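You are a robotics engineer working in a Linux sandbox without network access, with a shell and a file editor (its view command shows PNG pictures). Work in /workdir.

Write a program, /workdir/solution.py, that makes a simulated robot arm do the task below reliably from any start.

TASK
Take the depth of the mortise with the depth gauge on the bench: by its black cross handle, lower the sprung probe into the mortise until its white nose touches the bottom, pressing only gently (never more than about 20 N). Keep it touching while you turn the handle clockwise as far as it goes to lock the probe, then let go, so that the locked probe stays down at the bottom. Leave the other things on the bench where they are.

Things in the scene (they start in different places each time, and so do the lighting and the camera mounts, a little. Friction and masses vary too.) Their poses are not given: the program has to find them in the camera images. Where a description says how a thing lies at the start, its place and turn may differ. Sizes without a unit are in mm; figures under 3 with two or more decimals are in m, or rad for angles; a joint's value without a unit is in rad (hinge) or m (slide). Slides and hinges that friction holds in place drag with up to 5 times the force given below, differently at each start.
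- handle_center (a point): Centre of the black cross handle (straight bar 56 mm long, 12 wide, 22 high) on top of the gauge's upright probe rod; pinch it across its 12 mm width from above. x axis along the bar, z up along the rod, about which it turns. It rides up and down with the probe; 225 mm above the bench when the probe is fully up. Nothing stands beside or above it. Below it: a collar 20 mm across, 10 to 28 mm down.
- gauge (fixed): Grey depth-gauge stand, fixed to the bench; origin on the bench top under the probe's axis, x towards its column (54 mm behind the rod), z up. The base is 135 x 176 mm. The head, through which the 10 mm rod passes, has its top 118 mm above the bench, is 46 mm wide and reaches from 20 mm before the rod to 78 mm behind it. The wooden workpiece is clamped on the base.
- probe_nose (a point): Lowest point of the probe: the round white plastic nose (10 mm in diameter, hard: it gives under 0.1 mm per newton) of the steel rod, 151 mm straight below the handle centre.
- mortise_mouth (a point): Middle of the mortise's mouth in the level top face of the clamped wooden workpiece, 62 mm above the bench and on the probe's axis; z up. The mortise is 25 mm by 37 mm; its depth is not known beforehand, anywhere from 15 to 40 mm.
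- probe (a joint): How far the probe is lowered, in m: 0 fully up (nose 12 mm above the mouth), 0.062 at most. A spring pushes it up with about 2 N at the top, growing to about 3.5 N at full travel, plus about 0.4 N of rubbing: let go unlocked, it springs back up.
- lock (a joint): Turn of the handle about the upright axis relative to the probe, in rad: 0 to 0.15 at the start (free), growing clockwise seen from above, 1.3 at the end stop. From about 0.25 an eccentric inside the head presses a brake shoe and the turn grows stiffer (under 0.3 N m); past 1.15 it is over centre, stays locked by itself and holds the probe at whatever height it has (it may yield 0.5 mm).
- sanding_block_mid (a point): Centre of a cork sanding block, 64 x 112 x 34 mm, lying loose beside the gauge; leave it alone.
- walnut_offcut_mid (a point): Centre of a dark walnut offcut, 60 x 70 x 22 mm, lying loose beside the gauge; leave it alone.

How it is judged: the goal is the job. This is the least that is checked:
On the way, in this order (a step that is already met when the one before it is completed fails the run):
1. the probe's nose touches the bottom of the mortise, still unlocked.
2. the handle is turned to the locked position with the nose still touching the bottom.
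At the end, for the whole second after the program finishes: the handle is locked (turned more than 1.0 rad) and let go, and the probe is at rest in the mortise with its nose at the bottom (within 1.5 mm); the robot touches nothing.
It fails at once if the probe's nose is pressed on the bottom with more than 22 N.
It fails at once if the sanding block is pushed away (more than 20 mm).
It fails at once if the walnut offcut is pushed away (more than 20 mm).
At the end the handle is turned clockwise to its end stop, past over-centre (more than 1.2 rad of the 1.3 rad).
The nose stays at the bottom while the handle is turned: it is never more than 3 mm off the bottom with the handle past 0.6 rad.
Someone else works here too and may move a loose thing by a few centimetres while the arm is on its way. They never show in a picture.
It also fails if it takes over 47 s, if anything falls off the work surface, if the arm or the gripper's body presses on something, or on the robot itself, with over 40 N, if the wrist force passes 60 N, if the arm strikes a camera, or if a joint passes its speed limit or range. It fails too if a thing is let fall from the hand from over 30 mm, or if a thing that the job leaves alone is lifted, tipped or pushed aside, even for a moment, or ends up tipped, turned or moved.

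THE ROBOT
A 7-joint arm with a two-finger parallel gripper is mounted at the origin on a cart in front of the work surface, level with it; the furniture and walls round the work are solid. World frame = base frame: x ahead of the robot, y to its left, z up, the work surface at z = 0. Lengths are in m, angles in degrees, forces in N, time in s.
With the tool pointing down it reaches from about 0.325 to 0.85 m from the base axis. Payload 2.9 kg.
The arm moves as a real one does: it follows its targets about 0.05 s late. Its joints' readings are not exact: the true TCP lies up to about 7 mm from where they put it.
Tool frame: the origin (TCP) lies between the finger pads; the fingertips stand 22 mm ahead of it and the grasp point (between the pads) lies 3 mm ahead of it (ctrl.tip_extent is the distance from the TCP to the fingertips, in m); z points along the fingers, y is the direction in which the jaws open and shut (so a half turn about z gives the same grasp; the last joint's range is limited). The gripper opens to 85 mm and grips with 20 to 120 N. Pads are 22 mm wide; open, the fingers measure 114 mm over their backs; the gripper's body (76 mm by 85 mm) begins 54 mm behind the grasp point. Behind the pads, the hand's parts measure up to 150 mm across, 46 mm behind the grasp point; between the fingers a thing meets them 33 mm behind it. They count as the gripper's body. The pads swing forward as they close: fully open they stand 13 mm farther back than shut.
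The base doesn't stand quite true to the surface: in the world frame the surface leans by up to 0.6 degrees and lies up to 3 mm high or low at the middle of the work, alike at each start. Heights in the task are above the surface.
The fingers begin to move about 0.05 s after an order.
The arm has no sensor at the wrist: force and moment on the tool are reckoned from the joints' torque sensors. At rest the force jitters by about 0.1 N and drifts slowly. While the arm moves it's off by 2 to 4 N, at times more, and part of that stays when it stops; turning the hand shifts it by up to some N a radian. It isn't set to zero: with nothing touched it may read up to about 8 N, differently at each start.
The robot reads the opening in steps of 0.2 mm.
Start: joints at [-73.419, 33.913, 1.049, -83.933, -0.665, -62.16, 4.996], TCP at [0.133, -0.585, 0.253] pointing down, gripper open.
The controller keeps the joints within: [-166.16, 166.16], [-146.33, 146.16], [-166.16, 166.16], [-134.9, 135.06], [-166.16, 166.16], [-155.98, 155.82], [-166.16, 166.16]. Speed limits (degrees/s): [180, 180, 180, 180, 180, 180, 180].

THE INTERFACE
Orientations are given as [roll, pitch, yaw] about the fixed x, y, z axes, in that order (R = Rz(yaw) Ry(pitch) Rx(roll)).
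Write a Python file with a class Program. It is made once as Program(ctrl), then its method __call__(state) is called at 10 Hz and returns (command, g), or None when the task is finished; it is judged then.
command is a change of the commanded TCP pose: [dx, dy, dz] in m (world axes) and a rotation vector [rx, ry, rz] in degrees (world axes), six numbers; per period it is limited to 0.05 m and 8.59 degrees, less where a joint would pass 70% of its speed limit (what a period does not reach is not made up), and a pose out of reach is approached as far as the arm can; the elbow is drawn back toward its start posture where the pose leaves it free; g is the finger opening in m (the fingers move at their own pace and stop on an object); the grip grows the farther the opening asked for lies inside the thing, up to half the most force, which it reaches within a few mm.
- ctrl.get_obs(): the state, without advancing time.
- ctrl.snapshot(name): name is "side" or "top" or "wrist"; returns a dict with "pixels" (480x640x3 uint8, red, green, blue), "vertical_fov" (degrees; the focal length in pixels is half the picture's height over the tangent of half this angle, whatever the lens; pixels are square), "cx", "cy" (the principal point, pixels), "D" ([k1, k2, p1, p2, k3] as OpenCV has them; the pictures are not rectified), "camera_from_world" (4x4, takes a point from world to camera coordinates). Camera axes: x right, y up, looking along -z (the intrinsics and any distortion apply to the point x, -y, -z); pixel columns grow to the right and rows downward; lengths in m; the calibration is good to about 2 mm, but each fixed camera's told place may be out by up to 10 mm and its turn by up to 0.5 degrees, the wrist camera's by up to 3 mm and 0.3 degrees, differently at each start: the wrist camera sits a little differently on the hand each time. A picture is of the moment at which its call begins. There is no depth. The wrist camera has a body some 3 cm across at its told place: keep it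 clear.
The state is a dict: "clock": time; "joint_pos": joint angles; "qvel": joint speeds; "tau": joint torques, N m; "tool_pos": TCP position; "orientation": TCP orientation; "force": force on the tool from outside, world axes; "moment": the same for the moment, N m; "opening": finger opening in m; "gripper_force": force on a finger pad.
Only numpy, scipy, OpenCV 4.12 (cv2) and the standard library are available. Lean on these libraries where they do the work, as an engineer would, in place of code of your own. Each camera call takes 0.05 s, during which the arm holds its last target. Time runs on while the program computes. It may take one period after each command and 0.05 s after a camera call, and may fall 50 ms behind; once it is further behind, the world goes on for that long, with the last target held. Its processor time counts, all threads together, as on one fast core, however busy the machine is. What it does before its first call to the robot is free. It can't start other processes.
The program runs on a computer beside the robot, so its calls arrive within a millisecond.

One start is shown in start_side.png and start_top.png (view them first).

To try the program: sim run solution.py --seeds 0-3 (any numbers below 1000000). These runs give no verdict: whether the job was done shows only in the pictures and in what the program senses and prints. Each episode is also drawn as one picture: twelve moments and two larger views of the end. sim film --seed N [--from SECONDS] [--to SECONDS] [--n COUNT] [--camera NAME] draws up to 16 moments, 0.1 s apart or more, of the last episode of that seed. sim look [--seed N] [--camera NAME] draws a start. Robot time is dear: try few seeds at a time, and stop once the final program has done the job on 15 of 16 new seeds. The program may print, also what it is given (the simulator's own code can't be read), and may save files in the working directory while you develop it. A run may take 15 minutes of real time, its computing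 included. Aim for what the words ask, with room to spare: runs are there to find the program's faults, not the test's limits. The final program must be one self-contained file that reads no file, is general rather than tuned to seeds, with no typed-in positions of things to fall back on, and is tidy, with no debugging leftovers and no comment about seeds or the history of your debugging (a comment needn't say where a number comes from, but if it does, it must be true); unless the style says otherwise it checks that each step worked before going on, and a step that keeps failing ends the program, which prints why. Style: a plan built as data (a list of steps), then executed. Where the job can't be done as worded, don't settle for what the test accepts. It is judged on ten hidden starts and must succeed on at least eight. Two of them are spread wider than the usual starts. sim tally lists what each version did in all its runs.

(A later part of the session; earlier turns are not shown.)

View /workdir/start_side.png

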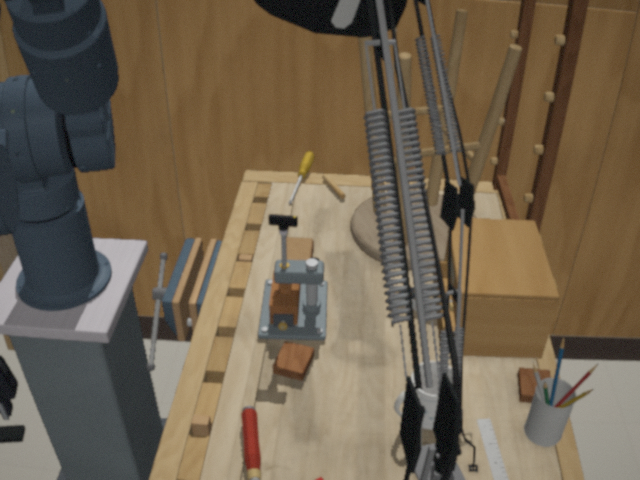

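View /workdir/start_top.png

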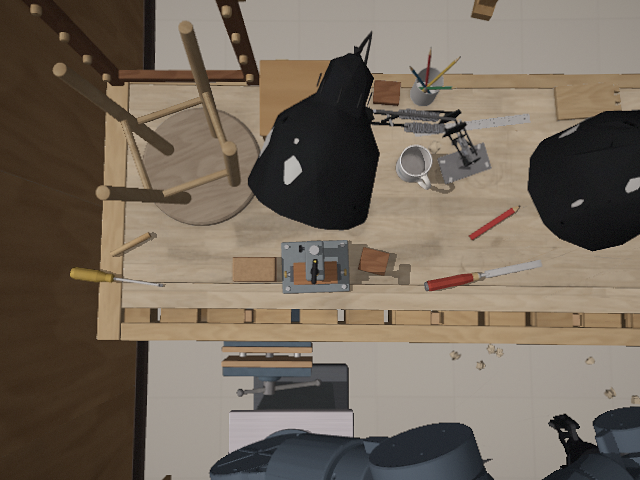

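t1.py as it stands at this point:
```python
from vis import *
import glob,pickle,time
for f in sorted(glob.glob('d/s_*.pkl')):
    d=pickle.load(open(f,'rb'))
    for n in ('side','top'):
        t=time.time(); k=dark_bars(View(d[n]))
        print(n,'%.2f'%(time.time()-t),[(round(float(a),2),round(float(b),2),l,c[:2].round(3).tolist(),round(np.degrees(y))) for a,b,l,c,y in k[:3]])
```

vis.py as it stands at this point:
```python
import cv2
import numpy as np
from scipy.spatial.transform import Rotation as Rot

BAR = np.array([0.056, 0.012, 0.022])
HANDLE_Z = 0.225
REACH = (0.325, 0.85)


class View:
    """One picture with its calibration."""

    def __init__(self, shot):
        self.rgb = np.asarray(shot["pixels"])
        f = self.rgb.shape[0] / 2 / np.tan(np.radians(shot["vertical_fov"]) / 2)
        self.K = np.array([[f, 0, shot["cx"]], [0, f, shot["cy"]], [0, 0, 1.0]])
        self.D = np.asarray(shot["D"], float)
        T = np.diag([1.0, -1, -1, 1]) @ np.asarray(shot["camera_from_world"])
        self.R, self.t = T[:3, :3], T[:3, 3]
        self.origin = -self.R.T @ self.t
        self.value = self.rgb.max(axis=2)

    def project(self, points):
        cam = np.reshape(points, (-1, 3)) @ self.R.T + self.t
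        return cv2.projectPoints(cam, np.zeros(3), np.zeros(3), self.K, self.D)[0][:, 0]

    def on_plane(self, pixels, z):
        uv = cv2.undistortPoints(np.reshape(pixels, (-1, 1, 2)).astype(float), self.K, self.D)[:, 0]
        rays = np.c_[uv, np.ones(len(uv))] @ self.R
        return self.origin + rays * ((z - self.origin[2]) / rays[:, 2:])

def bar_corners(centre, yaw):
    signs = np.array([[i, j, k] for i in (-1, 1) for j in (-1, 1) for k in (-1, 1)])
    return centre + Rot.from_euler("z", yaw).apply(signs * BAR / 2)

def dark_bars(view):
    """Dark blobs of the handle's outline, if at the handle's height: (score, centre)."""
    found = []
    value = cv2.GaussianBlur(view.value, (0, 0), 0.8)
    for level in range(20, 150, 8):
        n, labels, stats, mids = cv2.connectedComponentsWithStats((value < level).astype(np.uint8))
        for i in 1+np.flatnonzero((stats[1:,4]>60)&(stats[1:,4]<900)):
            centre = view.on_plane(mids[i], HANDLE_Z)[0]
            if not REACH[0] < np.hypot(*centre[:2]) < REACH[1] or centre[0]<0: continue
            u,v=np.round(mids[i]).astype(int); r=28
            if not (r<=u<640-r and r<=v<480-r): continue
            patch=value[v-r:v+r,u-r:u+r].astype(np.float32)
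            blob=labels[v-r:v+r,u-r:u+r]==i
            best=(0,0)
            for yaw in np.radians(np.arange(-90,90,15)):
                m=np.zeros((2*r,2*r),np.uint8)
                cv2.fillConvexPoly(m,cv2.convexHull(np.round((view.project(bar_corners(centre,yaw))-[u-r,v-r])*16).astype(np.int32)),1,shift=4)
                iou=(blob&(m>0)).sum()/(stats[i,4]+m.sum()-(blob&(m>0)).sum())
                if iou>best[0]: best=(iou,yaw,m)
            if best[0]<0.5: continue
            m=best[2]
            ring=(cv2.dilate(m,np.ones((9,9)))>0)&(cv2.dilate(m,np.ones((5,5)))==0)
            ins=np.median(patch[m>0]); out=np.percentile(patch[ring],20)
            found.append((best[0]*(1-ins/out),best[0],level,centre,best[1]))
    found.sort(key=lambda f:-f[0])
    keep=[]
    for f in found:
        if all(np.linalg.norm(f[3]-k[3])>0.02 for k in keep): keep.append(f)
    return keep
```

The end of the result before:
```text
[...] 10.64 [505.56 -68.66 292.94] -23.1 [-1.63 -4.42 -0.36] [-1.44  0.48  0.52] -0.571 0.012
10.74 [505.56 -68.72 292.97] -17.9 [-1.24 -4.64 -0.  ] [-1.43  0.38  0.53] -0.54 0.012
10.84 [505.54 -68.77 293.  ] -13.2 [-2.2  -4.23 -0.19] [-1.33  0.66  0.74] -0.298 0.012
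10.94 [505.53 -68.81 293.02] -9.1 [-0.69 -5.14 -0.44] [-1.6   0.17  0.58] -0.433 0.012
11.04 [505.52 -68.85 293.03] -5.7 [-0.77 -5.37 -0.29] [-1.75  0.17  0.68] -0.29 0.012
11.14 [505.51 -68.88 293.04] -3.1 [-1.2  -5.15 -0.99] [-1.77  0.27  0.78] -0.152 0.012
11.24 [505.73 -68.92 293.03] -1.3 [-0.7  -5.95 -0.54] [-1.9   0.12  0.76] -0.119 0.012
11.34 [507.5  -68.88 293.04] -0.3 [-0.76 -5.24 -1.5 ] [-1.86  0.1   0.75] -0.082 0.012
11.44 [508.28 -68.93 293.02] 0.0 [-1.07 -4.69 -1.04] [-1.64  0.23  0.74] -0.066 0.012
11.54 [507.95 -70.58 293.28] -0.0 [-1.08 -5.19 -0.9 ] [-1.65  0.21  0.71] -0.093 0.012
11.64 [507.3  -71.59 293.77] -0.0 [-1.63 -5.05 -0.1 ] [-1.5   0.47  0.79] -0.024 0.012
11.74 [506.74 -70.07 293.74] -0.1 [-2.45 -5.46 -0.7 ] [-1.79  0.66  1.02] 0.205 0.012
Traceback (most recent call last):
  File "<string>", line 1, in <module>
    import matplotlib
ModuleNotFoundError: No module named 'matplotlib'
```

```bash
cd /workdir; cat > pl.py <<'E'
import pickle,glob,numpy as np
np.set_printoptions(precision=2,suppress=True,linewidth=220)
log,sh=pickle.load(open(sorted(glob.glob('d/e_*.pkl'))[-1],'rb'))
for s in log[:4]+log[36:48]+log[57:70]+log[78:92]+log[104:]: print('%.2f'%s['clock'],s['tool_pos']*1000,s['joint_pos'],s['qvel'])
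from scipy.optimize import least_squares
from scipy.spatial.transform import Rotation as R
Q=np.radians([s['joint_pos'] for s in log]);P=np.array([s['tool_pos'] for s in log]);O=R.from_euler('xyz',[s['orientation'] for s in log],degrees=True)
import itertools
for sg in itertools.product((1,-1),repeat=3):
    r=R.identity(len(Q)); Rs=[]
    for i,(ax,k) in enumerate(zip('zyzyzyz',(1,sg[0],1,sg[1],1,sg[2],1))):
        r=r*R.from_euler(ax,k*Q[:,i]); Rs.append(r.as_matrix())
    e=(r.inv()*O); 
    if e.as_matrix().std(0).max()<0.01:
        print(sg,e[0].as_matrix())
        A=np.concatenate([Rs[0][:,:,[0,1,2]],Rs[2][:,:,[0,2]],Rs[4][:,:,[0,1,2]],Rs[6][:,:,[2]],Rs[2][:,:,[1]]],2).reshape(-1,10)
        x=np.linalg.lstsq(A,P.ravel(),rcond=None);print(x[0]*1000,x[1])
E
python3 pl.py
```

```text
0.00 [ 132.83 -581.83  250.87] [-73.42  33.92   1.14 -84.3   -0.6  -62.16   5.  ] [-0.32 -0.1  -0.21  0.03 -0.07 -0.11 -0.01]
0.29 [ 132.91 -581.79  251.15] [-73.42  33.89   1.15 -84.31  -0.6  -62.16   5.  ] [ 0.07 -1.1   0.1  -0.09  0.04 -0.1   0.01]
0.39 [ 133.47 -581.61  253.45] [-73.32  33.63   1.11 -84.38  -0.62 -62.15   4.88] [ 3.61 -4.77 -0.11 -3.89  0.01 -0.16 -2.3 ]
0.49 [ 138.69 -574.59  255.6 ] [-72.66  32.99   1.13 -85.16  -0.61 -62.15   4.57] [  8.85  -8.19  -0.02 -11.8    0.25   0.68  -3.55]
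3.79 [412.68 -99.37 323.15] [ -14.22    9.06    7.97 -109.51   -1.19  -61.44   -0.45] [16.76  0.04  2.35  0.08 -0.89  0.   -0.92]
3.89 [416.14 -87.37 323.26] [ -12.65    9.06    8.2  -109.51   -1.37  -61.44   -0.56] [14.31 -0.03  1.84  0.27 -2.1   0.02 -1.11]
3.99 [419.9  -77.89 323.98] [ -11.33    9.12    8.29 -109.33   -1.5   -61.45   -0.68] [11.6   2.04 -0.26  4.84 -1.09  0.22 -1.25]
4.09 [426.12 -70.71 324.07] [ -10.28    9.48    8.29 -108.86   -1.57  -61.3    -0.81] [ 9.13  4.5   0.06  4.59 -0.13  1.55 -1.39]
4.19 [429.56 -65.71 322.89] [  -9.46    9.92    8.14 -108.5    -1.56  -61.27   -0.95] [ 6.63  3.93 -5.12  2.92 -0.14 -0.01 -1.38]
4.29 [429.58 -67.06 322.21] [  -8.91   10.23    7.39 -108.26   -1.57  -61.28   -1.09] [ 4.99  2.46 -8.26  2.32 -0.02  0.03 -1.35]
4.39 [429.4  -69.01 322.27] [  -8.42   10.43    6.62 -108.04   -1.57  -61.28   -1.22] [ 5.14  1.7  -6.71  2.29 -0.01 -0.02 -1.37]
4.49 [429.71 -69.74 322.58] [  -7.91   10.59    6.   -107.83   -1.57  -61.28   -1.35] [ 5.08  1.55 -5.95  2.09 -0.03 -0.   -1.32]
4.59 [429.94 -70.05 322.75] [  -7.41   10.75    5.41 -107.63   -1.52  -61.28   -1.48] [ 4.86  1.55 -5.84  1.92  2.67 -0.03 -1.28]
4.84 [430.04 -68.73 322.45] [  -6.97   10.9     4.92 -107.46   -1.2   -61.28   -1.59] [ 4.32  1.59 -4.36  2.14  1.51  0.03 -0.92]
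4.94 [431.68 -68.92 322.33] [  -6.53   11.21    4.38 -107.1    -1.1   -61.28   -1.67] [ 4.17  4.83 -4.97  4.62  0.61  0.13 -0.62]
5.04 [434.77 -68.8  320.78] [  -6.14   11.81    3.98 -106.59   -1.04  -61.28   -1.71] [ 3.54  7.14 -3.34  5.94  0.43  0.14 -0.23]
6.04 [504.79 -67.51 293.65] [ -4.44  21.23   2.72 -97.92  -1.   -60.51  -1.29] [ 1.37  5.46 -1.37  5.51  0.05 -0.12 -0.01]
6.14 [508.27 -67.73 292.53] [ -4.3   21.69   2.56 -97.43  -1.   -60.51  -1.29] [ 1.57  3.54 -1.87  3.58  0.05 -0.18  0.05]
6.24 [510.08 -68.13 292.09] [ -4.13  21.95   2.36 -97.14  -1.   -60.51  -1.29] [ 1.85  1.48 -2.44  1.5   0.07 -0.21  0.  ]
6.34 [510.45 -68.7  292.37] [ -3.94  22.03   2.1  -97.02  -1.   -60.51  -1.29] [ 1.93  0.19 -2.65  0.57  0.08 -0.1   0.02]
6.44 [510.44 -69.27 292.93] [ -3.75  22.04   1.84 -96.95  -1.   -60.51  -1.47] [ 1.92  0.33 -2.5   0.82 -0.03 -0.02 -1.4 ]
6.54 [510.6  -69.76 293.15] [ -3.57  22.1    1.6  -96.87  -1.   -60.51  -1.6 ] [ 1.74  0.83 -2.29  0.8   0.03  0.04 -1.28]
6.64 [510.71 -70.25 293.06] [ -3.41  22.19   1.37 -96.78  -1.   -60.51  -1.72] [ 1.63  0.94 -2.29  0.8   0.5   0.05 -1.15]
6.89 [510.44 -69.02 292.54] [ -3.24  22.27   1.15 -96.72  -0.66 -60.51  -1.78] [ 2.32  0.19 -2.92  0.12  2.14 -0.49 -0.01]
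6.99 [510.82 -68.93 292.83] [ -2.95  22.38   0.74 -96.55  -0.45 -60.51  -0.95] [ 3.65  1.72 -5.14  1.85  2.22 -0.13 11.93]
7.09 [510.97 -68.9  292.55] [ -2.53  22.58   0.17 -96.35  -0.2  -60.51   0.69] [ 4.84  2.17 -6.33  2.06  2.73 -0.04 19.36]
7.19 [511.12 -68.84 292.37] [ -2.    22.81  -0.52 -96.11   0.09 -60.51   3.09] [ 5.78  2.4  -7.63  2.64  3.25  0.01 27.03]
7.29 [511.42 -68.83 292.37] [ -1.39  23.06  -1.35 -95.82   0.44 -60.51   6.21] [ 6.58  2.76 -8.77  3.12  3.79 -0.   34.05]
7.39 [511.76 -68.82 292.37] [ -0.7   23.36  -2.28 -95.48   0.84 -60.51   9.98] [ 7.26  3.16 -9.83  3.5   4.31  0.01 40.2 ]
8.29 [512.56 -68.65 291.98] [  5.81  26.69 -11.49 -92.07   5.39 -61.28  54.31] [ 4.63  2.82 -6.91  2.67  3.85 -0.9  41.57]
8.39 [512.57 -68.63 291.93] [  6.23  26.95 -12.11 -91.83   5.73 -61.37  58.13] [ 3.56  2.22 -5.34  2.09  3.01 -0.74 35.91]
8.49 [512.58 -68.61 291.9 ] [  6.53  27.14 -12.56 -91.65   5.99 -61.44  61.33] [ 2.36  1.56 -3.68  1.48  2.01 -0.64 29.29]
8.59 [512.59 -68.6  291.87] [  6.71  27.26 -12.83 -91.53   6.15 -61.48  63.83] [ 1.17  0.79 -1.79  0.72  0.99 -0.31 22.05]
8.69 [512.44 -68.56 291.86] [  6.76  27.3  -12.92 -91.49   6.2  -61.54  65.59] [-0.09  0.02  0.07  0.07  0.06 -1.33 14.68]
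8.79 [511.46 -68.49 291.88] [  6.76  27.3  -12.93 -91.49   6.2  -61.7   66.57] [ 0.04  0.01  0.1   0.05  0.03 -0.96  6.36]
8.89 [511.11 -68.42 291.86] [  6.76  27.3  -12.92 -91.49   6.2  -61.76  66.93] [-0.22 -0.13  0.48 -0.05 -0.22 -0.4   1.83]
8.99 [511.87 -66.16 291.27] [  6.69  27.29 -12.6  -91.49   6.2  -61.79  67.08] [-1.63  0.32  4.99 -0.01  0.1  -0.06  1.42]
9.09 [512.71 -65.91 290.56] [  6.43  27.3  -12.16 -91.49   5.96 -61.8   67.22] [-2.96 -0.19  3.47  0.22 -3.8  -0.01  1.35]
9.19 [512.88 -67.13 291.  ] [  6.14  27.17 -11.84 -91.56   5.69 -61.79  67.35] [-2.66 -2.7   2.8  -2.31 -2.04 -0.18  1.3 ]
9.44 [510.68 -68.58 292.53] [  5.8   26.73 -11.53 -91.92   5.42 -61.8   67.41] [-2.51 -1.27  3.6  -1.66 -2.44  0.05  0.  ]
9.54 [510.12 -68.38 292.27] [  5.5   26.55 -11.04 -92.13   5.15 -61.8   66.66] [ -3.62  -2.27   5.8   -2.42  -3.05   0.06 -11.37]
9.64 [509.56 -68.37 292.32] [  5.08  26.3  -10.41 -92.38   4.8  -61.8   65.07] [ -4.78  -2.81   6.92  -2.72  -3.97   0.01 -18.48]
9.74 [509.07 -68.42 292.48] [  4.56  25.99  -9.66 -92.66   4.38 -61.8   62.77] [ -5.68  -3.2    8.26  -3.04  -4.54  -0.02 -26.17]
11.04 [505.52 -68.85 293.03] [ -4.18  21.86   2.39 -97.14  -1.13 -61.33   4.32] [ -2.54  -0.98   3.3   -1.13  -1.13   0.12 -29.97]
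11.14 [505.51 -68.88 293.04] [ -4.38  21.79   2.64 -97.22  -1.22 -61.32   1.77] [ -1.26  -0.5    1.58  -0.58  -0.49   0.02 -22.47]
11.24 [505.73 -68.92 293.03] [ -4.44  21.77   2.71 -97.25  -1.24 -61.27  -0.02] [  0.01   0.01  -0.11  -0.08  -0.05   2.12 -14.85]
11.34 [507.5  -68.88 293.04] [ -4.44  21.77   2.71 -97.25  -1.24 -60.98  -0.99] [-0.03 -0.06 -0.04 -0.04  0.02  2.18 -6.23]
11.44 [508.28 -68.93 293.02] [ -4.44  21.77   2.71 -97.25  -1.24 -60.84  -1.33] [ 0.19  0.05 -0.26  0.05  0.17  1.04 -1.5 ]
11.54 [507.95 -70.58 293.28] [ -4.34  21.77   2.42 -97.25  -1.24 -60.76  -1.45] [ 1.98 -0.2  -4.53 -0.01 -0.12  0.51 -1.11]
11.64 [507.3  -71.59 293.77] [ -4.07  21.77   2.02 -97.25  -1.23 -60.71  -1.55] [ 2.95  0.11 -3.47  0.03  1.47  0.49 -1.07]
11.74 [506.74 -70.07 293.74] [ -3.77  21.77   1.72 -97.25  -0.95 -60.68  -1.65] [ 2.98  0.14 -2.79  0.5   2.29 -0.16 -0.99]
(1, -1, -1) [[-1.  0. -0.]
 [-0. -1.  0.]
 [-0.  0.  1.]]
[ -0.   126.59 371.25   0.   475.52   0.   -74.02 373.65 337.09 -99.33] [0.]
```

```bash
cd /workdir; cat > z.py <<'E'
import pickle,glob,cv2,numpy as np,sys
from vis import *
log,sh=pickle.load(open(sorted(glob.glob('d/e_*.pkl'))[-1],'rb'))
cs=[(322,80),(322,272),(322,270)]
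ims=[cv2.resize((255*(s[1]['wrist']['pixels'][max(0,v-80):v+80,u-80:u+80]/255.)**0.55).astype(np.uint8),None,fx=4,fy=4,interpolation=cv2.INTER_CUBIC) for s,(u,v) in zip(sh,cs)]
cv2.imwrite('m.png',np.hstack(ims)[...,::-1])
d=pickle.load(open(sorted(glob.glob('d/s_*.pkl'))[0],'rb'))
cv2.imwrite('m3.png',np.hstack([d['side']['pixels'],d['top']['pixels']])[...,::-1])
S,T=View(d['side']),View(d['top'])
g=np.stack(np.meshgrid(np.arange(.3,.9,.01),np.arange(-.8,.2,.01),np.arange(.3,1.1,.01)),-1).reshape(-1,3)
ok=np.ones(len(g),bool)
for V in (S,T):
    m=cv2.morphologyEx((V.value<45).astype(np.uint8),cv2.MORPH_OPEN,np.ones((17,17)))
    p=V.project(g).round().astype(int); ins=(p[:,0]>=0)&(p[:,0]<640)&(p[:,1]>=0)&(p[:,1]<480)
    ok&=ins; ok[ins]&=m[p[ins,1],p[ins,0]]>0
h=g[ok]
for y in np.unique(h[:,1].round(2))[::3]:
    k=h[abs(h[:,1]-y)<.002]; print(y,k[:,0].min().round(2),k[:,0].max().round(2),k[:,2].min().round(2))
E
python3 z.py
```

View /workdir/m.png

```text
-0.68 0.71 0.76 0.34
-0.65 0.71 0.77 0.3
-0.62 0.72 0.78 0.3
-0.59 0.72 0.73 0.3
-0.53 0.73 0.73 0.57
-0.47 0.56 0.65 0.72
-0.44 0.56 0.65 0.71
-0.41 0.56 0.65 0.7
-0.38 0.55 0.66 0.69
-0.17 0.79 0.81 0.33
-0.14 0.57 0.84 0.31
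-0.11 0.55 0.84 0.3
-0.08 0.55 0.85 0.3
-0.05 0.56 0.68 0.56
-0.02 0.57 0.68 0.55
0.01 0.58 0.68 0.54
0.04 0.65 0.67 0.52
```

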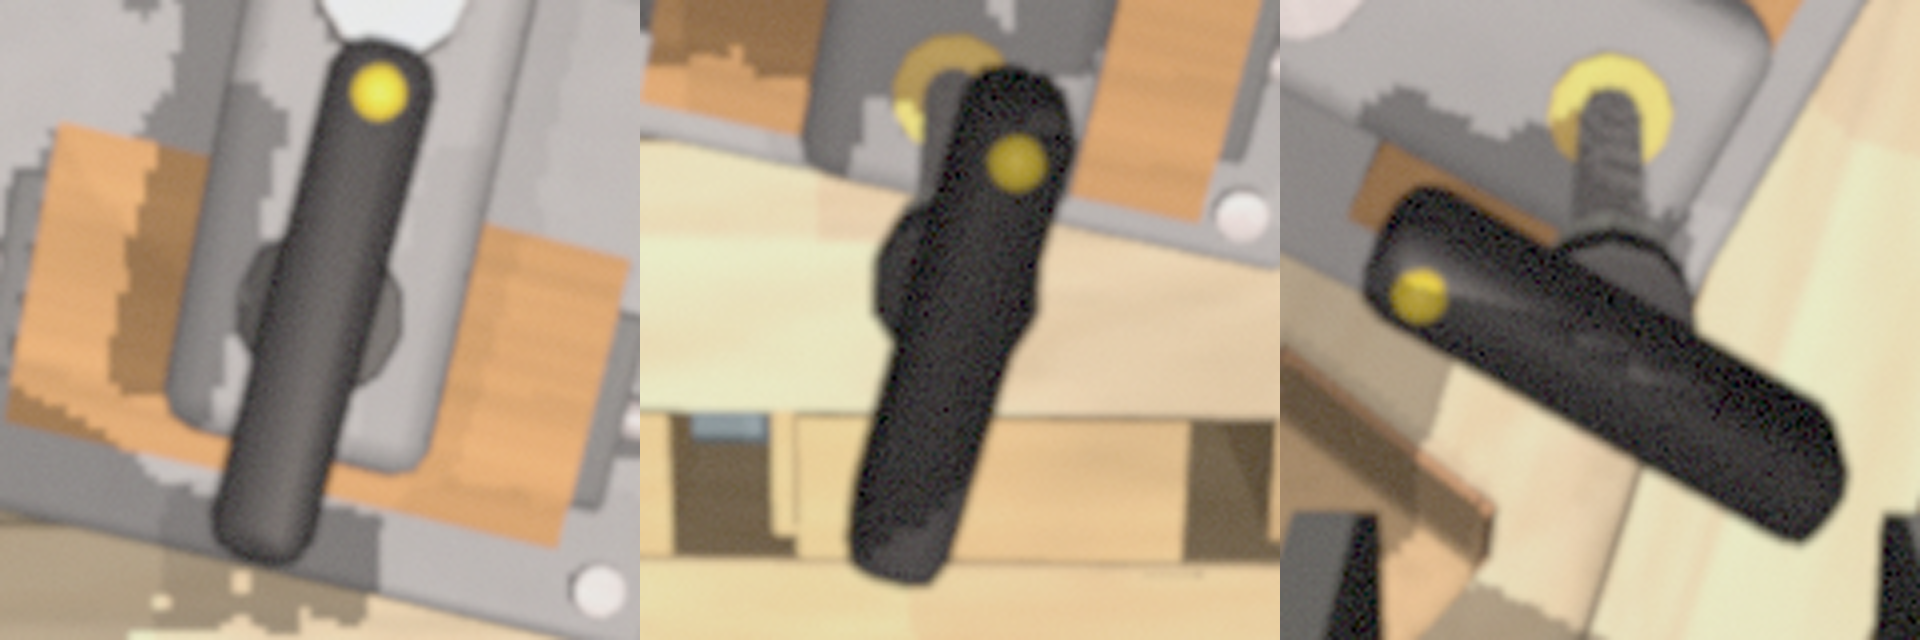

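```bash
cd /workdir; cat > vis.py <<'E'
import itertools

import cv2
import numpy as np
from scipy.optimize import least_squares
from scipy.spatial.transform import Rotation as Rot

# The gauge (m, rad). A handle pose is [x, y, z, yaw] of the bar's centre.
BAR = np.array([0.056, 0.012, 0.022])
BAR_ROUNDING = 0.004
HANDLE_HEIGHT = 0.225
COLLAR_RADIUS, COLLAR_SPAN = 0.010, (-0.010, -0.028)
ROD_RADIUS, ROD_SPAN = 0.005, (-0.040, -0.090)
REACH = (0.325, 0.85)


def rounded_bar():
    """Points on the rounded corners of the bar, in the handle's frame."""
    ball = np.array([p for p in itertools.product(range(-3, 4), repeat=3) if 3 in np.abs(p)], float)
    ball /= np.linalg.norm(ball, axis=1, keepdims=True)
    corners = np.array(list(itertools.product((-1, 1), repeat=3)))
    return np.vstack([c * (BAR / 2 - BAR_ROUNDING) + BAR_ROUNDING * ball[(ball * c >= 0).all(axis=1)]
                      for c in corners])


BAR_POINTS = rounded_bar()
COLLAR_POINTS = np.array([[COLLAR_RADIUS * np.cos(a), COLLAR_RADIUS * np.sin(a), z]
                          for a in np.linspace(0, 2 * np.pi, 16, endpoint=False) for z in COLLAR_SPAN])


def place(points, pose):
    return Rot.from_euler("z", pose[3]).apply(points) + pose[:3]


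class View:
    """One picture with its calibration."""

    def __init__(self, shot):
        pixels = np.asarray(shot["pixels"])
        f = pixels.shape[0] / 2 / np.tan(np.radians(shot["vertical_fov"]) / 2)
        self.K = np.array([[f, 0, shot["cx"]], [0, f, shot["cy"]], [0, 0, 1.0]])
        self.D = np.asarray(shot["D"], float)
        T = np.diag([1.0, -1, -1, 1]) @ np.asarray(shot["camera_from_world"])
        self.R, self.t = T[:3, :3], T[:3, 3]
        self.origin = -self.R.T @ self.t
        value = cv2.GaussianBlur(pixels.max(axis=2).astype(np.float32), (0, 0), 0.8)
        self.gradient = np.dstack([cv2.Sobel(value, -1, 1, 0), cv2.Sobel(value, -1, 0, 1)]) / 8
        strength = np.linalg.norm(self.gradient, axis=2, keepdims=True)
        self.direction = cv2.GaussianBlur(self.gradient / (strength + 4), (0, 0), 1.0)

    def project(self, points, shift=0.0):
        """Pixels of world points; shift corrects the camera's place, in its own axes."""
        cam = np.reshape(points, (-1, 3)) @ self.R.T + self.t - shift
        return cv2.projectPoints(cam, np.zeros(3), np.zeros(3), self.K, self.D)[0][:, 0]

    def on_plane(self, pixel, z):
        uv = cv2.undistortPoints(np.reshape(pixel, (1, 1, 2)).astype(float), self.K, self.D).ravel()
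        ray = np.append(uv, 1) @ self.R
        return self.origin + ray * (z - self.origin[2]) / ray[2]

    def outline(self, pose, shift=0.0, count=80):
        """The bar's silhouette, less what lies against the collar: handle-frame points, outward normals."""
        pixels = self.project(place(BAR_POINTS, pose), shift)
        hull = cv2.convexHull(pixels.astype(np.float32), returnPoints=False).ravel()
        hull = np.append(hull, hull[0])
        sides = np.diff(pixels[hull], axis=0)
        lengths = np.linalg.norm(sides, axis=1)
        along = np.append(0, np.cumsum(lengths))
        at = (np.arange(count) + 0.5) * along[-1] / count
        points = np.column_stack([np.interp(at, along, c) for c in BAR_POINTS[hull].T])
        side = np.searchsorted(along, at) - 1
        normals = sides[side][:, ::-1] * [1, -1] / lengths[side, None]
        collar = cv2.convexHull(self.project(place(COLLAR_POINTS, pose), shift).astype(np.float32))
        free = [cv2.pointPolygonTest(collar, tuple(p), True) < -1.5
                for p in self.project(place(points, pose), shift)]
        return points[free], normals[free]

    def rod_outline(self, centre, count=12):
        """The two edges of the bare rod under the handle: pixels, outward normals."""
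        across = np.cross(centre - self.origin, [0, 0, 1])
        across *= ROD_RADIUS / np.linalg.norm(across)
        axis = centre + np.outer(np.linspace(*ROD_SPAN, count), [0, 0, 1])
        pixels = self.project(np.vstack([axis + across, axis - across]))
        normals = pixels - np.tile(self.project(axis), (2, 1))
        return pixels, normals / np.linalg.norm(normals, axis=1, keepdims=True)

    def search(self, centre, span, yaws, with_rod=False):
        """Best match of the handle's edges within about span of centre: (score up to 1, pose)."""
        middle = self.project(centre)[0]
        reach = int(span * self.K[0, 0] / np.linalg.norm(centre - self.origin))
        best = (0.0, None)
        for yaw in yaws:
            pose = np.append(centre, yaw)
            points, normals = self.outline(pose)
            pixels = self.project(place(points, pose))
            if with_rod:
                pixels, normals = map(np.vstack, zip((pixels, normals), self.rod_outline(centre)))
            pixels = np.round(pixels).astype(int)
            low, high = pixels.min(axis=0), pixels.max(axis=0) + 1
            start = np.maximum(low - reach, 0)
            stop = np.minimum(high + reach, self.direction.shape[1::-1])
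            if np.any(stop - start <= high - low):
                continue
            template = np.zeros((*(high - low)[::-1], 2), np.float32)
            np.add.at(template, tuple((pixels - low).T[::-1]), normals / len(normals))
            window = self.direction[start[1]:stop[1], start[0]:stop[0]]
            _, score, _, where = cv2.minMaxLoc(cv2.matchTemplate(window, template, cv2.TM_CCORR))
            if score > best[0]:
                best = (score, np.append(self.on_plane(middle + start + where - low, centre[2]), yaw))
        return best

    def edges(self, pose, shift, reach):
        """Outline points, their normals, and the dark-to-light edge nearest each, within reach pixels."""
        points, normals = self.outline(pose, shift)
        pixels = self.project(place(points, pose), shift)
        steps = np.arange(-reach, reach + 0.1, 0.25)
        lines = (pixels[:, None] + steps[:, None] * normals[:, None]).astype(np.float32)
        rise = np.einsum("ijk,ik->ij", cv2.remap(self.gradient, lines, None, cv2.INTER_CUBIC), normals)
        peak = np.argmax(rise * np.exp(-0.5 * (steps / reach) ** 2), axis=1)
        seen = (rise.max(axis=1) > 3) & (peak > 0) & (peak < len(steps) - 1)
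        return points[seen], normals[seen], (pixels + steps[peak, None] * normals)[seen]


def fit_handle(views, pose):
    """Fit the handle's pose and the wrist camera's mounting error to the edges in several views.

    Returns the pose and the share of the outline that lies on an edge in the worst view.
    """
    def misses(x, view, points, normals, pixels):
        return np.sum((view.project(place(points, x[:4]), x[4:7]) - pixels) * normals, axis=1) + x[7]

    def residuals(x):
        priors = x[4:] / [0.002, 0.002, 0.002, 1.0]
        return np.concatenate([misses(x, v, *e) for v, e in zip(views, edges)] + [priors])

    x = np.append(pose, np.zeros(4))
    for reach in (12, 8, 5, 3, 3):
        edges = [v.edges(x[:4], x[4:7], reach) for v in views]
        x = least_squares(residuals, x, loss="soft_l1", f_scale=0.5, max_nfev=8,
                          x_scale=[1e-3] * 3 + [0.02] + [1e-3] * 3 + [1]).x
    support = [np.sum(np.abs(misses(x, v, *e)) < 1.5) / len(v.outline(x[:4])[0]) for v, e in zip(views, edges)]
    return x, support
E
cat > t1.py <<'E'
from vis import *
import glob,pickle,time
np.set_printoptions(precision=4,suppress=True,linewidth=220)
for f in sorted(glob.glob('d/s_*.pkl')):
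    d=pickle.load(open(f,'rb'))
    t=time.time(); v=View(d['side'])
    r=[v.search(np.array([x,y,HANDLE_HEIGHT]),0.08,np.radians(np.arange(-90,90,20)),True) for x in np.arange(.4,.85,.15) for y in np.arange(-.45,.5,.15) if np.hypot(x,y)<.85]
    r.sort(key=lambda a:-a[0]); k=[]
    for a in r:
        if a[1] is not None and all(np.linalg.norm(a[1][:2]-b[1][:2])>.03 for b in k): k.append(a)
    print('%.2f'%(time.time()-t),[(round(a,2),p.round(3).tolist()) for a,p in k[:3]])
log,sh=pickle.load(open(sorted(glob.glob('d/e_*.pkl'))[-1],'rb'))
vs=[View(s[1]['wrist']) for s in sh]
for v in vs:
    t=time.time();r=v.search(np.array([.53,-.08,.225]),.05,np.radians(np.arange(-90,90,5)));print(r,time.time()-t)
for sub in ([0,1,2],[0,1],[1,2],[0,2],[0,2,3],[1]):
    t=time.time();print(sub,fit_handle([vs[i] for i in sub],r[1]),time.time()-t)
x,_=fit_handle(vs[:3],r[1]); ims=[]
for v,s in zip(vs,sh):
    im=cv2.resize(s[1]['wrist']['pixels'],None,fx=3,fy=3,interpolation=cv2.INTER_CUBIC)
    P=v.project(place(v.outline(x[:4])[0],x[:4]),x[4:7])
    for p in P: cv2.circle(im,tuple(((p+.5)*3).astype(int)),2,(255,0,0),-1)
    c=(P.mean(0)*3).astype(int); ims.append(im[c[1]-220:c[1]+220,c[0]-220:c[0]+220])
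cv2.imwrite('m.png',np.hstack(ims)[...,::-1])
E
python3 t1.py
```

View /workdir/m.png

```text
0.61 [(0.8, [0.56, -0.01, 0.225, 0.175]), (0.61, [0.735, 0.634, 0.225, -1.222]), (0.55, [0.748, -0.454, 0.225, -1.571])]
0.44 [(0.82, [0.55, -0.114, 0.225, -0.524]), (0.55, [0.764, -0.407, 0.225, -1.571]), (0.54, [0.361, -0.226, 0.225, -1.571])]
0.43 [(0.79, [0.518, -0.048, 0.225, 0.175]), (0.56, [0.369, -0.312, 0.225, -1.571]), (0.52, [0.77, -0.416, 0.225, -1.571])]
0.45 [(0.8, [0.598, -0.124, 0.225, -0.524]), (0.55, [0.6, -0.17, 0.225, -1.571]), (0.54, [0.747, -0.404, 0.225, -1.571])]
0.42 [(0.83, [0.512, -0.061, 0.225, -0.175]), (0.55, [0.728, -0.415, 0.225, -1.571]), (0.54, [0.364, -0.217, 0.225, -1.571])]
0.45 [(0.8, [0.487, 0.008, 0.225, -0.175]), (0.54, [0.359, -0.201, 0.225, -1.571]), (0.53, [0.748, 0.632, 0.225, -1.222])]
0.42 [(0.8, [0.554, -0.007, 0.225, -0.175]), (0.54, [0.765, -0.407, 0.225, -1.571]), (0.53, [0.372, -0.213, 0.225, -1.571])]
0.41 [(0.79, [0.515, 0.071, 0.225, -0.175]), (0.59, [0.36, -0.314, 0.225, -1.571]), (0.55, [0.361, -0.202, 0.225, -1.571])]
0.41 [(0.77, [0.525, 0.073, 0.225, 0.175]), (0.55, [0.371, -0.21, 0.225, -1.571]), (0.52, [0.508, -0.136, 0.225, -1.571])]
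0.42 [(0.83, [0.557, -0.018, 0.225, 0.175]), (0.56, [0.36, -0.308, 0.225, -1.571]), (0.54, [0.739, -0.392, 0.225, -1.571])]
0.43 [(0.72, [0.522, -0.064, 0.225, -0.175]), (0.54, [0.75, -0.411, 0.225, -1.571]), (0.49, [0.388, -0.189, 0.225, -1.571])]
0.41 [(0.77, [0.578, -0.148, 0.225, -0.524]), (0.51, [0.363, -0.306, 0.225, -1.571]), (0.5, [0.769, -0.395, 0.225, -1.571])]
(0.6065508127212524, array([ 0.5162, -0.0692,  0.225 , -0.2618])) 0.16978788375854492
(0.6232780814170837, array([ 0.5214, -0.0695,  0.225 , -0.2618])) 0.27721738815307617
(0.5570065975189209, array([ 0.5173, -0.0733,  0.225 , -0.2618])) 0.27937889099121094
(0.6463130116462708, array([ 0.4979, -0.1237,  0.225 , -1.5708])) 0.27429914474487305
[0, 1, 2] (array([ 0.5003, -0.1266,  0.2183, -1.5813, -0.0002, -0.0033, -0.0004, -0.6439]), [np.float64(0.4482758620689655), np.float64(0.6567164179104478), np.float64(0.1076923076923077)]) 0.07003927230834961
[0, 1] (array([ 0.497 , -0.1268,  0.219 , -1.5815,  0.    ,  0.    , -0.    , -0.6614]), [np.float64(0.4406779661016949), np.float64(0.6470588235294118)]) 0.042264699935913086
[1, 2] (array([ 0.5014, -0.1197,  0.2469, -1.5933,  0.0023,  0.0088,  0.0002, -1.366 ]), [np.float64(0.23529411764705882), np.float64(0.10144927536231885)]) 0.04913806915283203
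[0, 2] (array([ 0.5021, -0.1267,  0.2581, -1.54  ,  0.0064, -0.0036, -0.0001, -0.2718]), [np.float64(0.23333333333333334), np.float64(0.07142857142857142)]) 0.051287174224853516
[0, 2, 3] (array([ 0.5002, -0.1266,  0.2232, -1.5813,  0.0012, -0.003 , -0.0003, -0.9706]), [np.float64(0.4827586206896552), np.float64(0.1044776119402985), np.float64(0.7647058823529411)]) 0.06611251831054688
[1] (array([ 0.5114, -0.1171,  0.2495, -1.573 , -0.    , -0.    ,  0.0003, -0.2214]), [np.float64(0.14705882352941177)]) 0.02457404136657715
```

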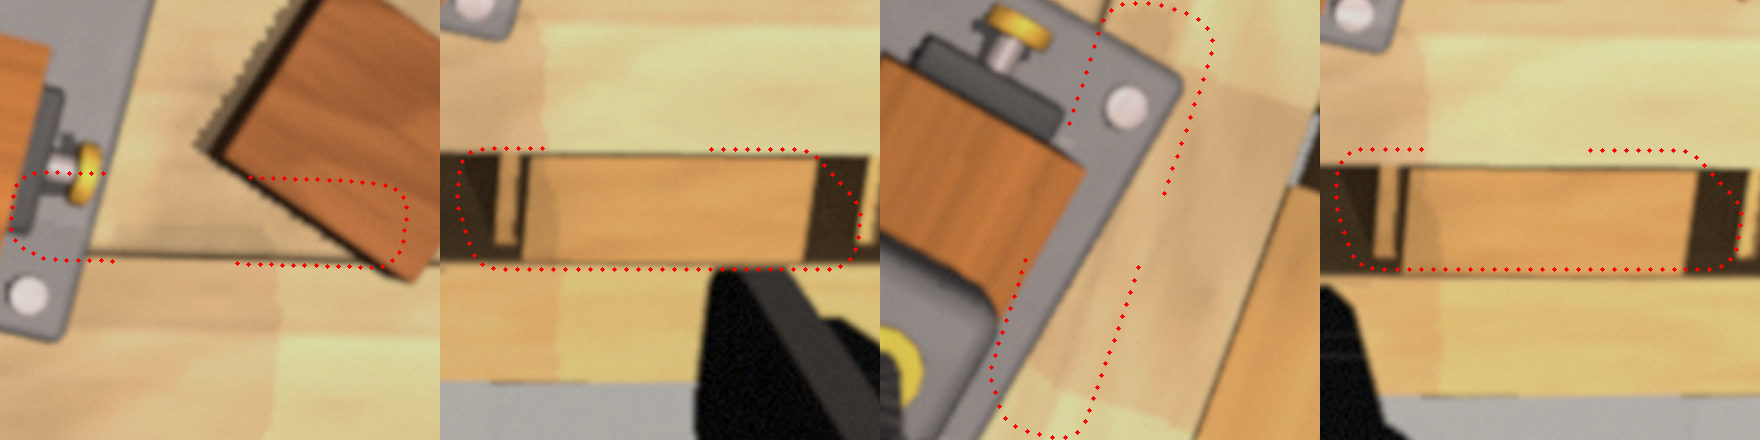

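```bash
cd /workdir; python3 - <<'E'
s=open('vis.py').read()
s=s.replace('''    def __init__(self, shot):
        pixels = np.asarray(shot["pixels"])
''','''    def __init__(self, shot, scale=1.0):
        pixels = cv2.resize(np.asarray(shot["pixels"]), None, fx=scale, fy=scale, interpolation=cv2.INTER_AREA)
''').replace('''        self.K = np.array([[f, 0, shot["cx"]], [0, f, shot["cy"]], [0, 0, 1.0]])
''','''        cx, cy = ((shot[c] + 0.5) * scale - 0.5 for c in ("cx", "cy"))
        self.K = np.array([[f, 0, cx], [0, f, cy], [0, 0, 1.0]])
''').replace('''        self.direction = cv2.GaussianBlur(self.gradient / (strength + 4), (0, 0), 1.0)
''','''        direction = cv2.GaussianBlur(self.gradient / (strength + 4), (0, 0), 1.0)
        black, light = np.percentile(value[::4, ::4], [1, 70])
        darkness = np.clip((light - value) / (light - black + 1), 0, 1).astype(np.float32)
        self.cues = np.dstack([direction, darkness])
''').replace('self.direction','self.cues').replace('''            if with_rod:
''','''            inside = (pixels + middle) / 2
            if with_rod:
''').replace('''[::-1], 2), np.float32)
            np.add.at(template, tuple((pixels - low).T[::-1]), normals / len(normals))
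''','''[::-1], 3), np.float32)
            np.add.at(template[..., :2], tuple((pixels - low).T[::-1]), 0.6 * normals / len(normals))
            np.add.at(template[..., 2], tuple((inside - low).astype(int).T[::-1]), 0.4 / len(inside))
''').replace("handle's edges within","handle's edges and dark inside within")
open('vis.py','w').write(s)
s=open('t1.py').read()
s=s.replace("for v in vs:\n","for v in [View(s[1]['wrist'],.5) for s in sh][::-1]:\n")
open('t1.py','w').write(s)
E
python3 t1.py
```

View /workdir/m.png

```text
0.56 [(0.85, [0.56, -0.01, 0.225, 0.175]), (0.73, [0.735, 0.634, 0.225, -1.222]), (0.67, [0.739, -0.52, 0.225, -1.571])]
0.55 [(0.88, [0.55, -0.114, 0.225, -0.524]), (0.64, [0.764, -0.405, 0.225, -1.571]), (0.64, [0.758, -0.49, 0.225, -1.222])]
0.54 [(0.84, [0.519, -0.051, 0.225, 0.175]), (0.63, [0.754, -0.5, 0.225, 1.222]), (0.61, [0.77, -0.405, 0.225, -1.571])]
0.54 [(0.84, [0.598, -0.127, 0.225, -0.524]), (0.68, [0.743, -0.498, 0.225, -1.222]), (0.54, [0.721, 0.48, 0.225, -1.571])]
0.53 [(0.84, [0.512, -0.061, 0.225, -0.175]), (0.71, [0.72, -0.487, 0.225, -1.571]), (0.57, [0.296, -0.354, 0.225, -0.524])]
0.54 [(0.77, [0.487, 0.008, 0.225, -0.175]), (0.69, [0.749, 0.638, 0.225, -1.571]), (0.57, [0.747, -0.521, 0.225, -1.222])]
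0.53 [(0.84, [0.554, -0.007, 0.225, -0.175]), (0.66, [0.753, -0.479, 0.225, 1.222]), (0.57, [0.298, -0.347, 0.225, -0.524])]
0.52 [(0.79, [0.515, 0.071, 0.225, -0.175]), (0.62, [0.36, -0.314, 0.225, -1.571]), (0.58, [0.736, -0.537, 0.225, -1.571])]
0.51 [(0.75, [0.525, 0.073, 0.225, 0.175]), (0.68, [0.706, 0.647, 0.225, -1.571]), (0.59, [0.731, -0.52, 0.225, -1.222])]
0.52 [(0.79, [0.557, -0.018, 0.225, 0.175]), (0.61, [0.726, -0.543, 0.225, -1.222]), (0.59, [0.718, 0.658, 0.225, -1.222])]
0.54 [(0.63, [0.522, -0.064, 0.225, -0.175]), (0.61, [0.747, -0.488, 0.225, -1.222]), (0.58, [0.334, -0.275, 0.225, -1.571])]
0.54 [(0.69, [0.578, -0.148, 0.225, -0.524]), (0.57, [0.764, 0.481, 0.225, -1.571]), (0.53, [0.765, -0.48, 0.225, -1.222])]
(0.8003161549568176, array([ 0.5163, -0.0679,  0.225 , -0.2618])) 0.14125370979309082
(0.7773069143295288, array([ 0.5154, -0.0724,  0.225 , -0.2618])) 0.140594482421875
(0.7813621759414673, array([ 0.5205, -0.0695,  0.225 , -0.2618])) 0.1381237506866455
(0.7190752029418945, array([ 0.5154, -0.0692,  0.225 , -0.2618])) 0.09661030769348145
[0, 1, 2] (array([ 0.5145, -0.0681,  0.2165, -0.2719, -0.001 ,  0.001 ,  0.0003, -0.4823]), [np.float64(0.9833333333333333), np.float64(0.9830508474576272), np.float64(1.0)]) 0.06613349914550781
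[0, 1] (array([ 0.5156, -0.0691,  0.2163, -0.2718, -0.    , -0.    ,  0.    , -0.3616]), [np.float64(0.9833333333333333), np.float64(0.9830508474576272)]) 0.043488264083862305
[1, 2] (array([ 0.5145, -0.0681,  0.2159, -0.2719, -0.001 ,  0.0008,  0.0002, -0.5279]), [np.float64(0.9830508474576272), np.float64(1.0)]) 0.0428471565246582
[0, 2] (array([ 0.5145, -0.0682,  0.2168, -0.2717, -0.0009,  0.0011,  0.0002, -0.5194]), [np.float64(0.95), np.float64(1.0)]) 0.04071044921875
[0, 2, 3] (array([ 0.5145, -0.0681,  0.2166, -0.2722, -0.0009,  0.0011,  0.0002, -0.4879]), [np.float64(0.9833333333333333), np.float64(1.0), np.float64(0.847457627118644)]) 0.05389690399169922
[1] (array([ 0.5147, -0.0691,  0.2141, -0.2717,  0.    ,  0.    ,  0.    , -0.2075]), [np.float64(1.0)]) 0.02614450454711914
```

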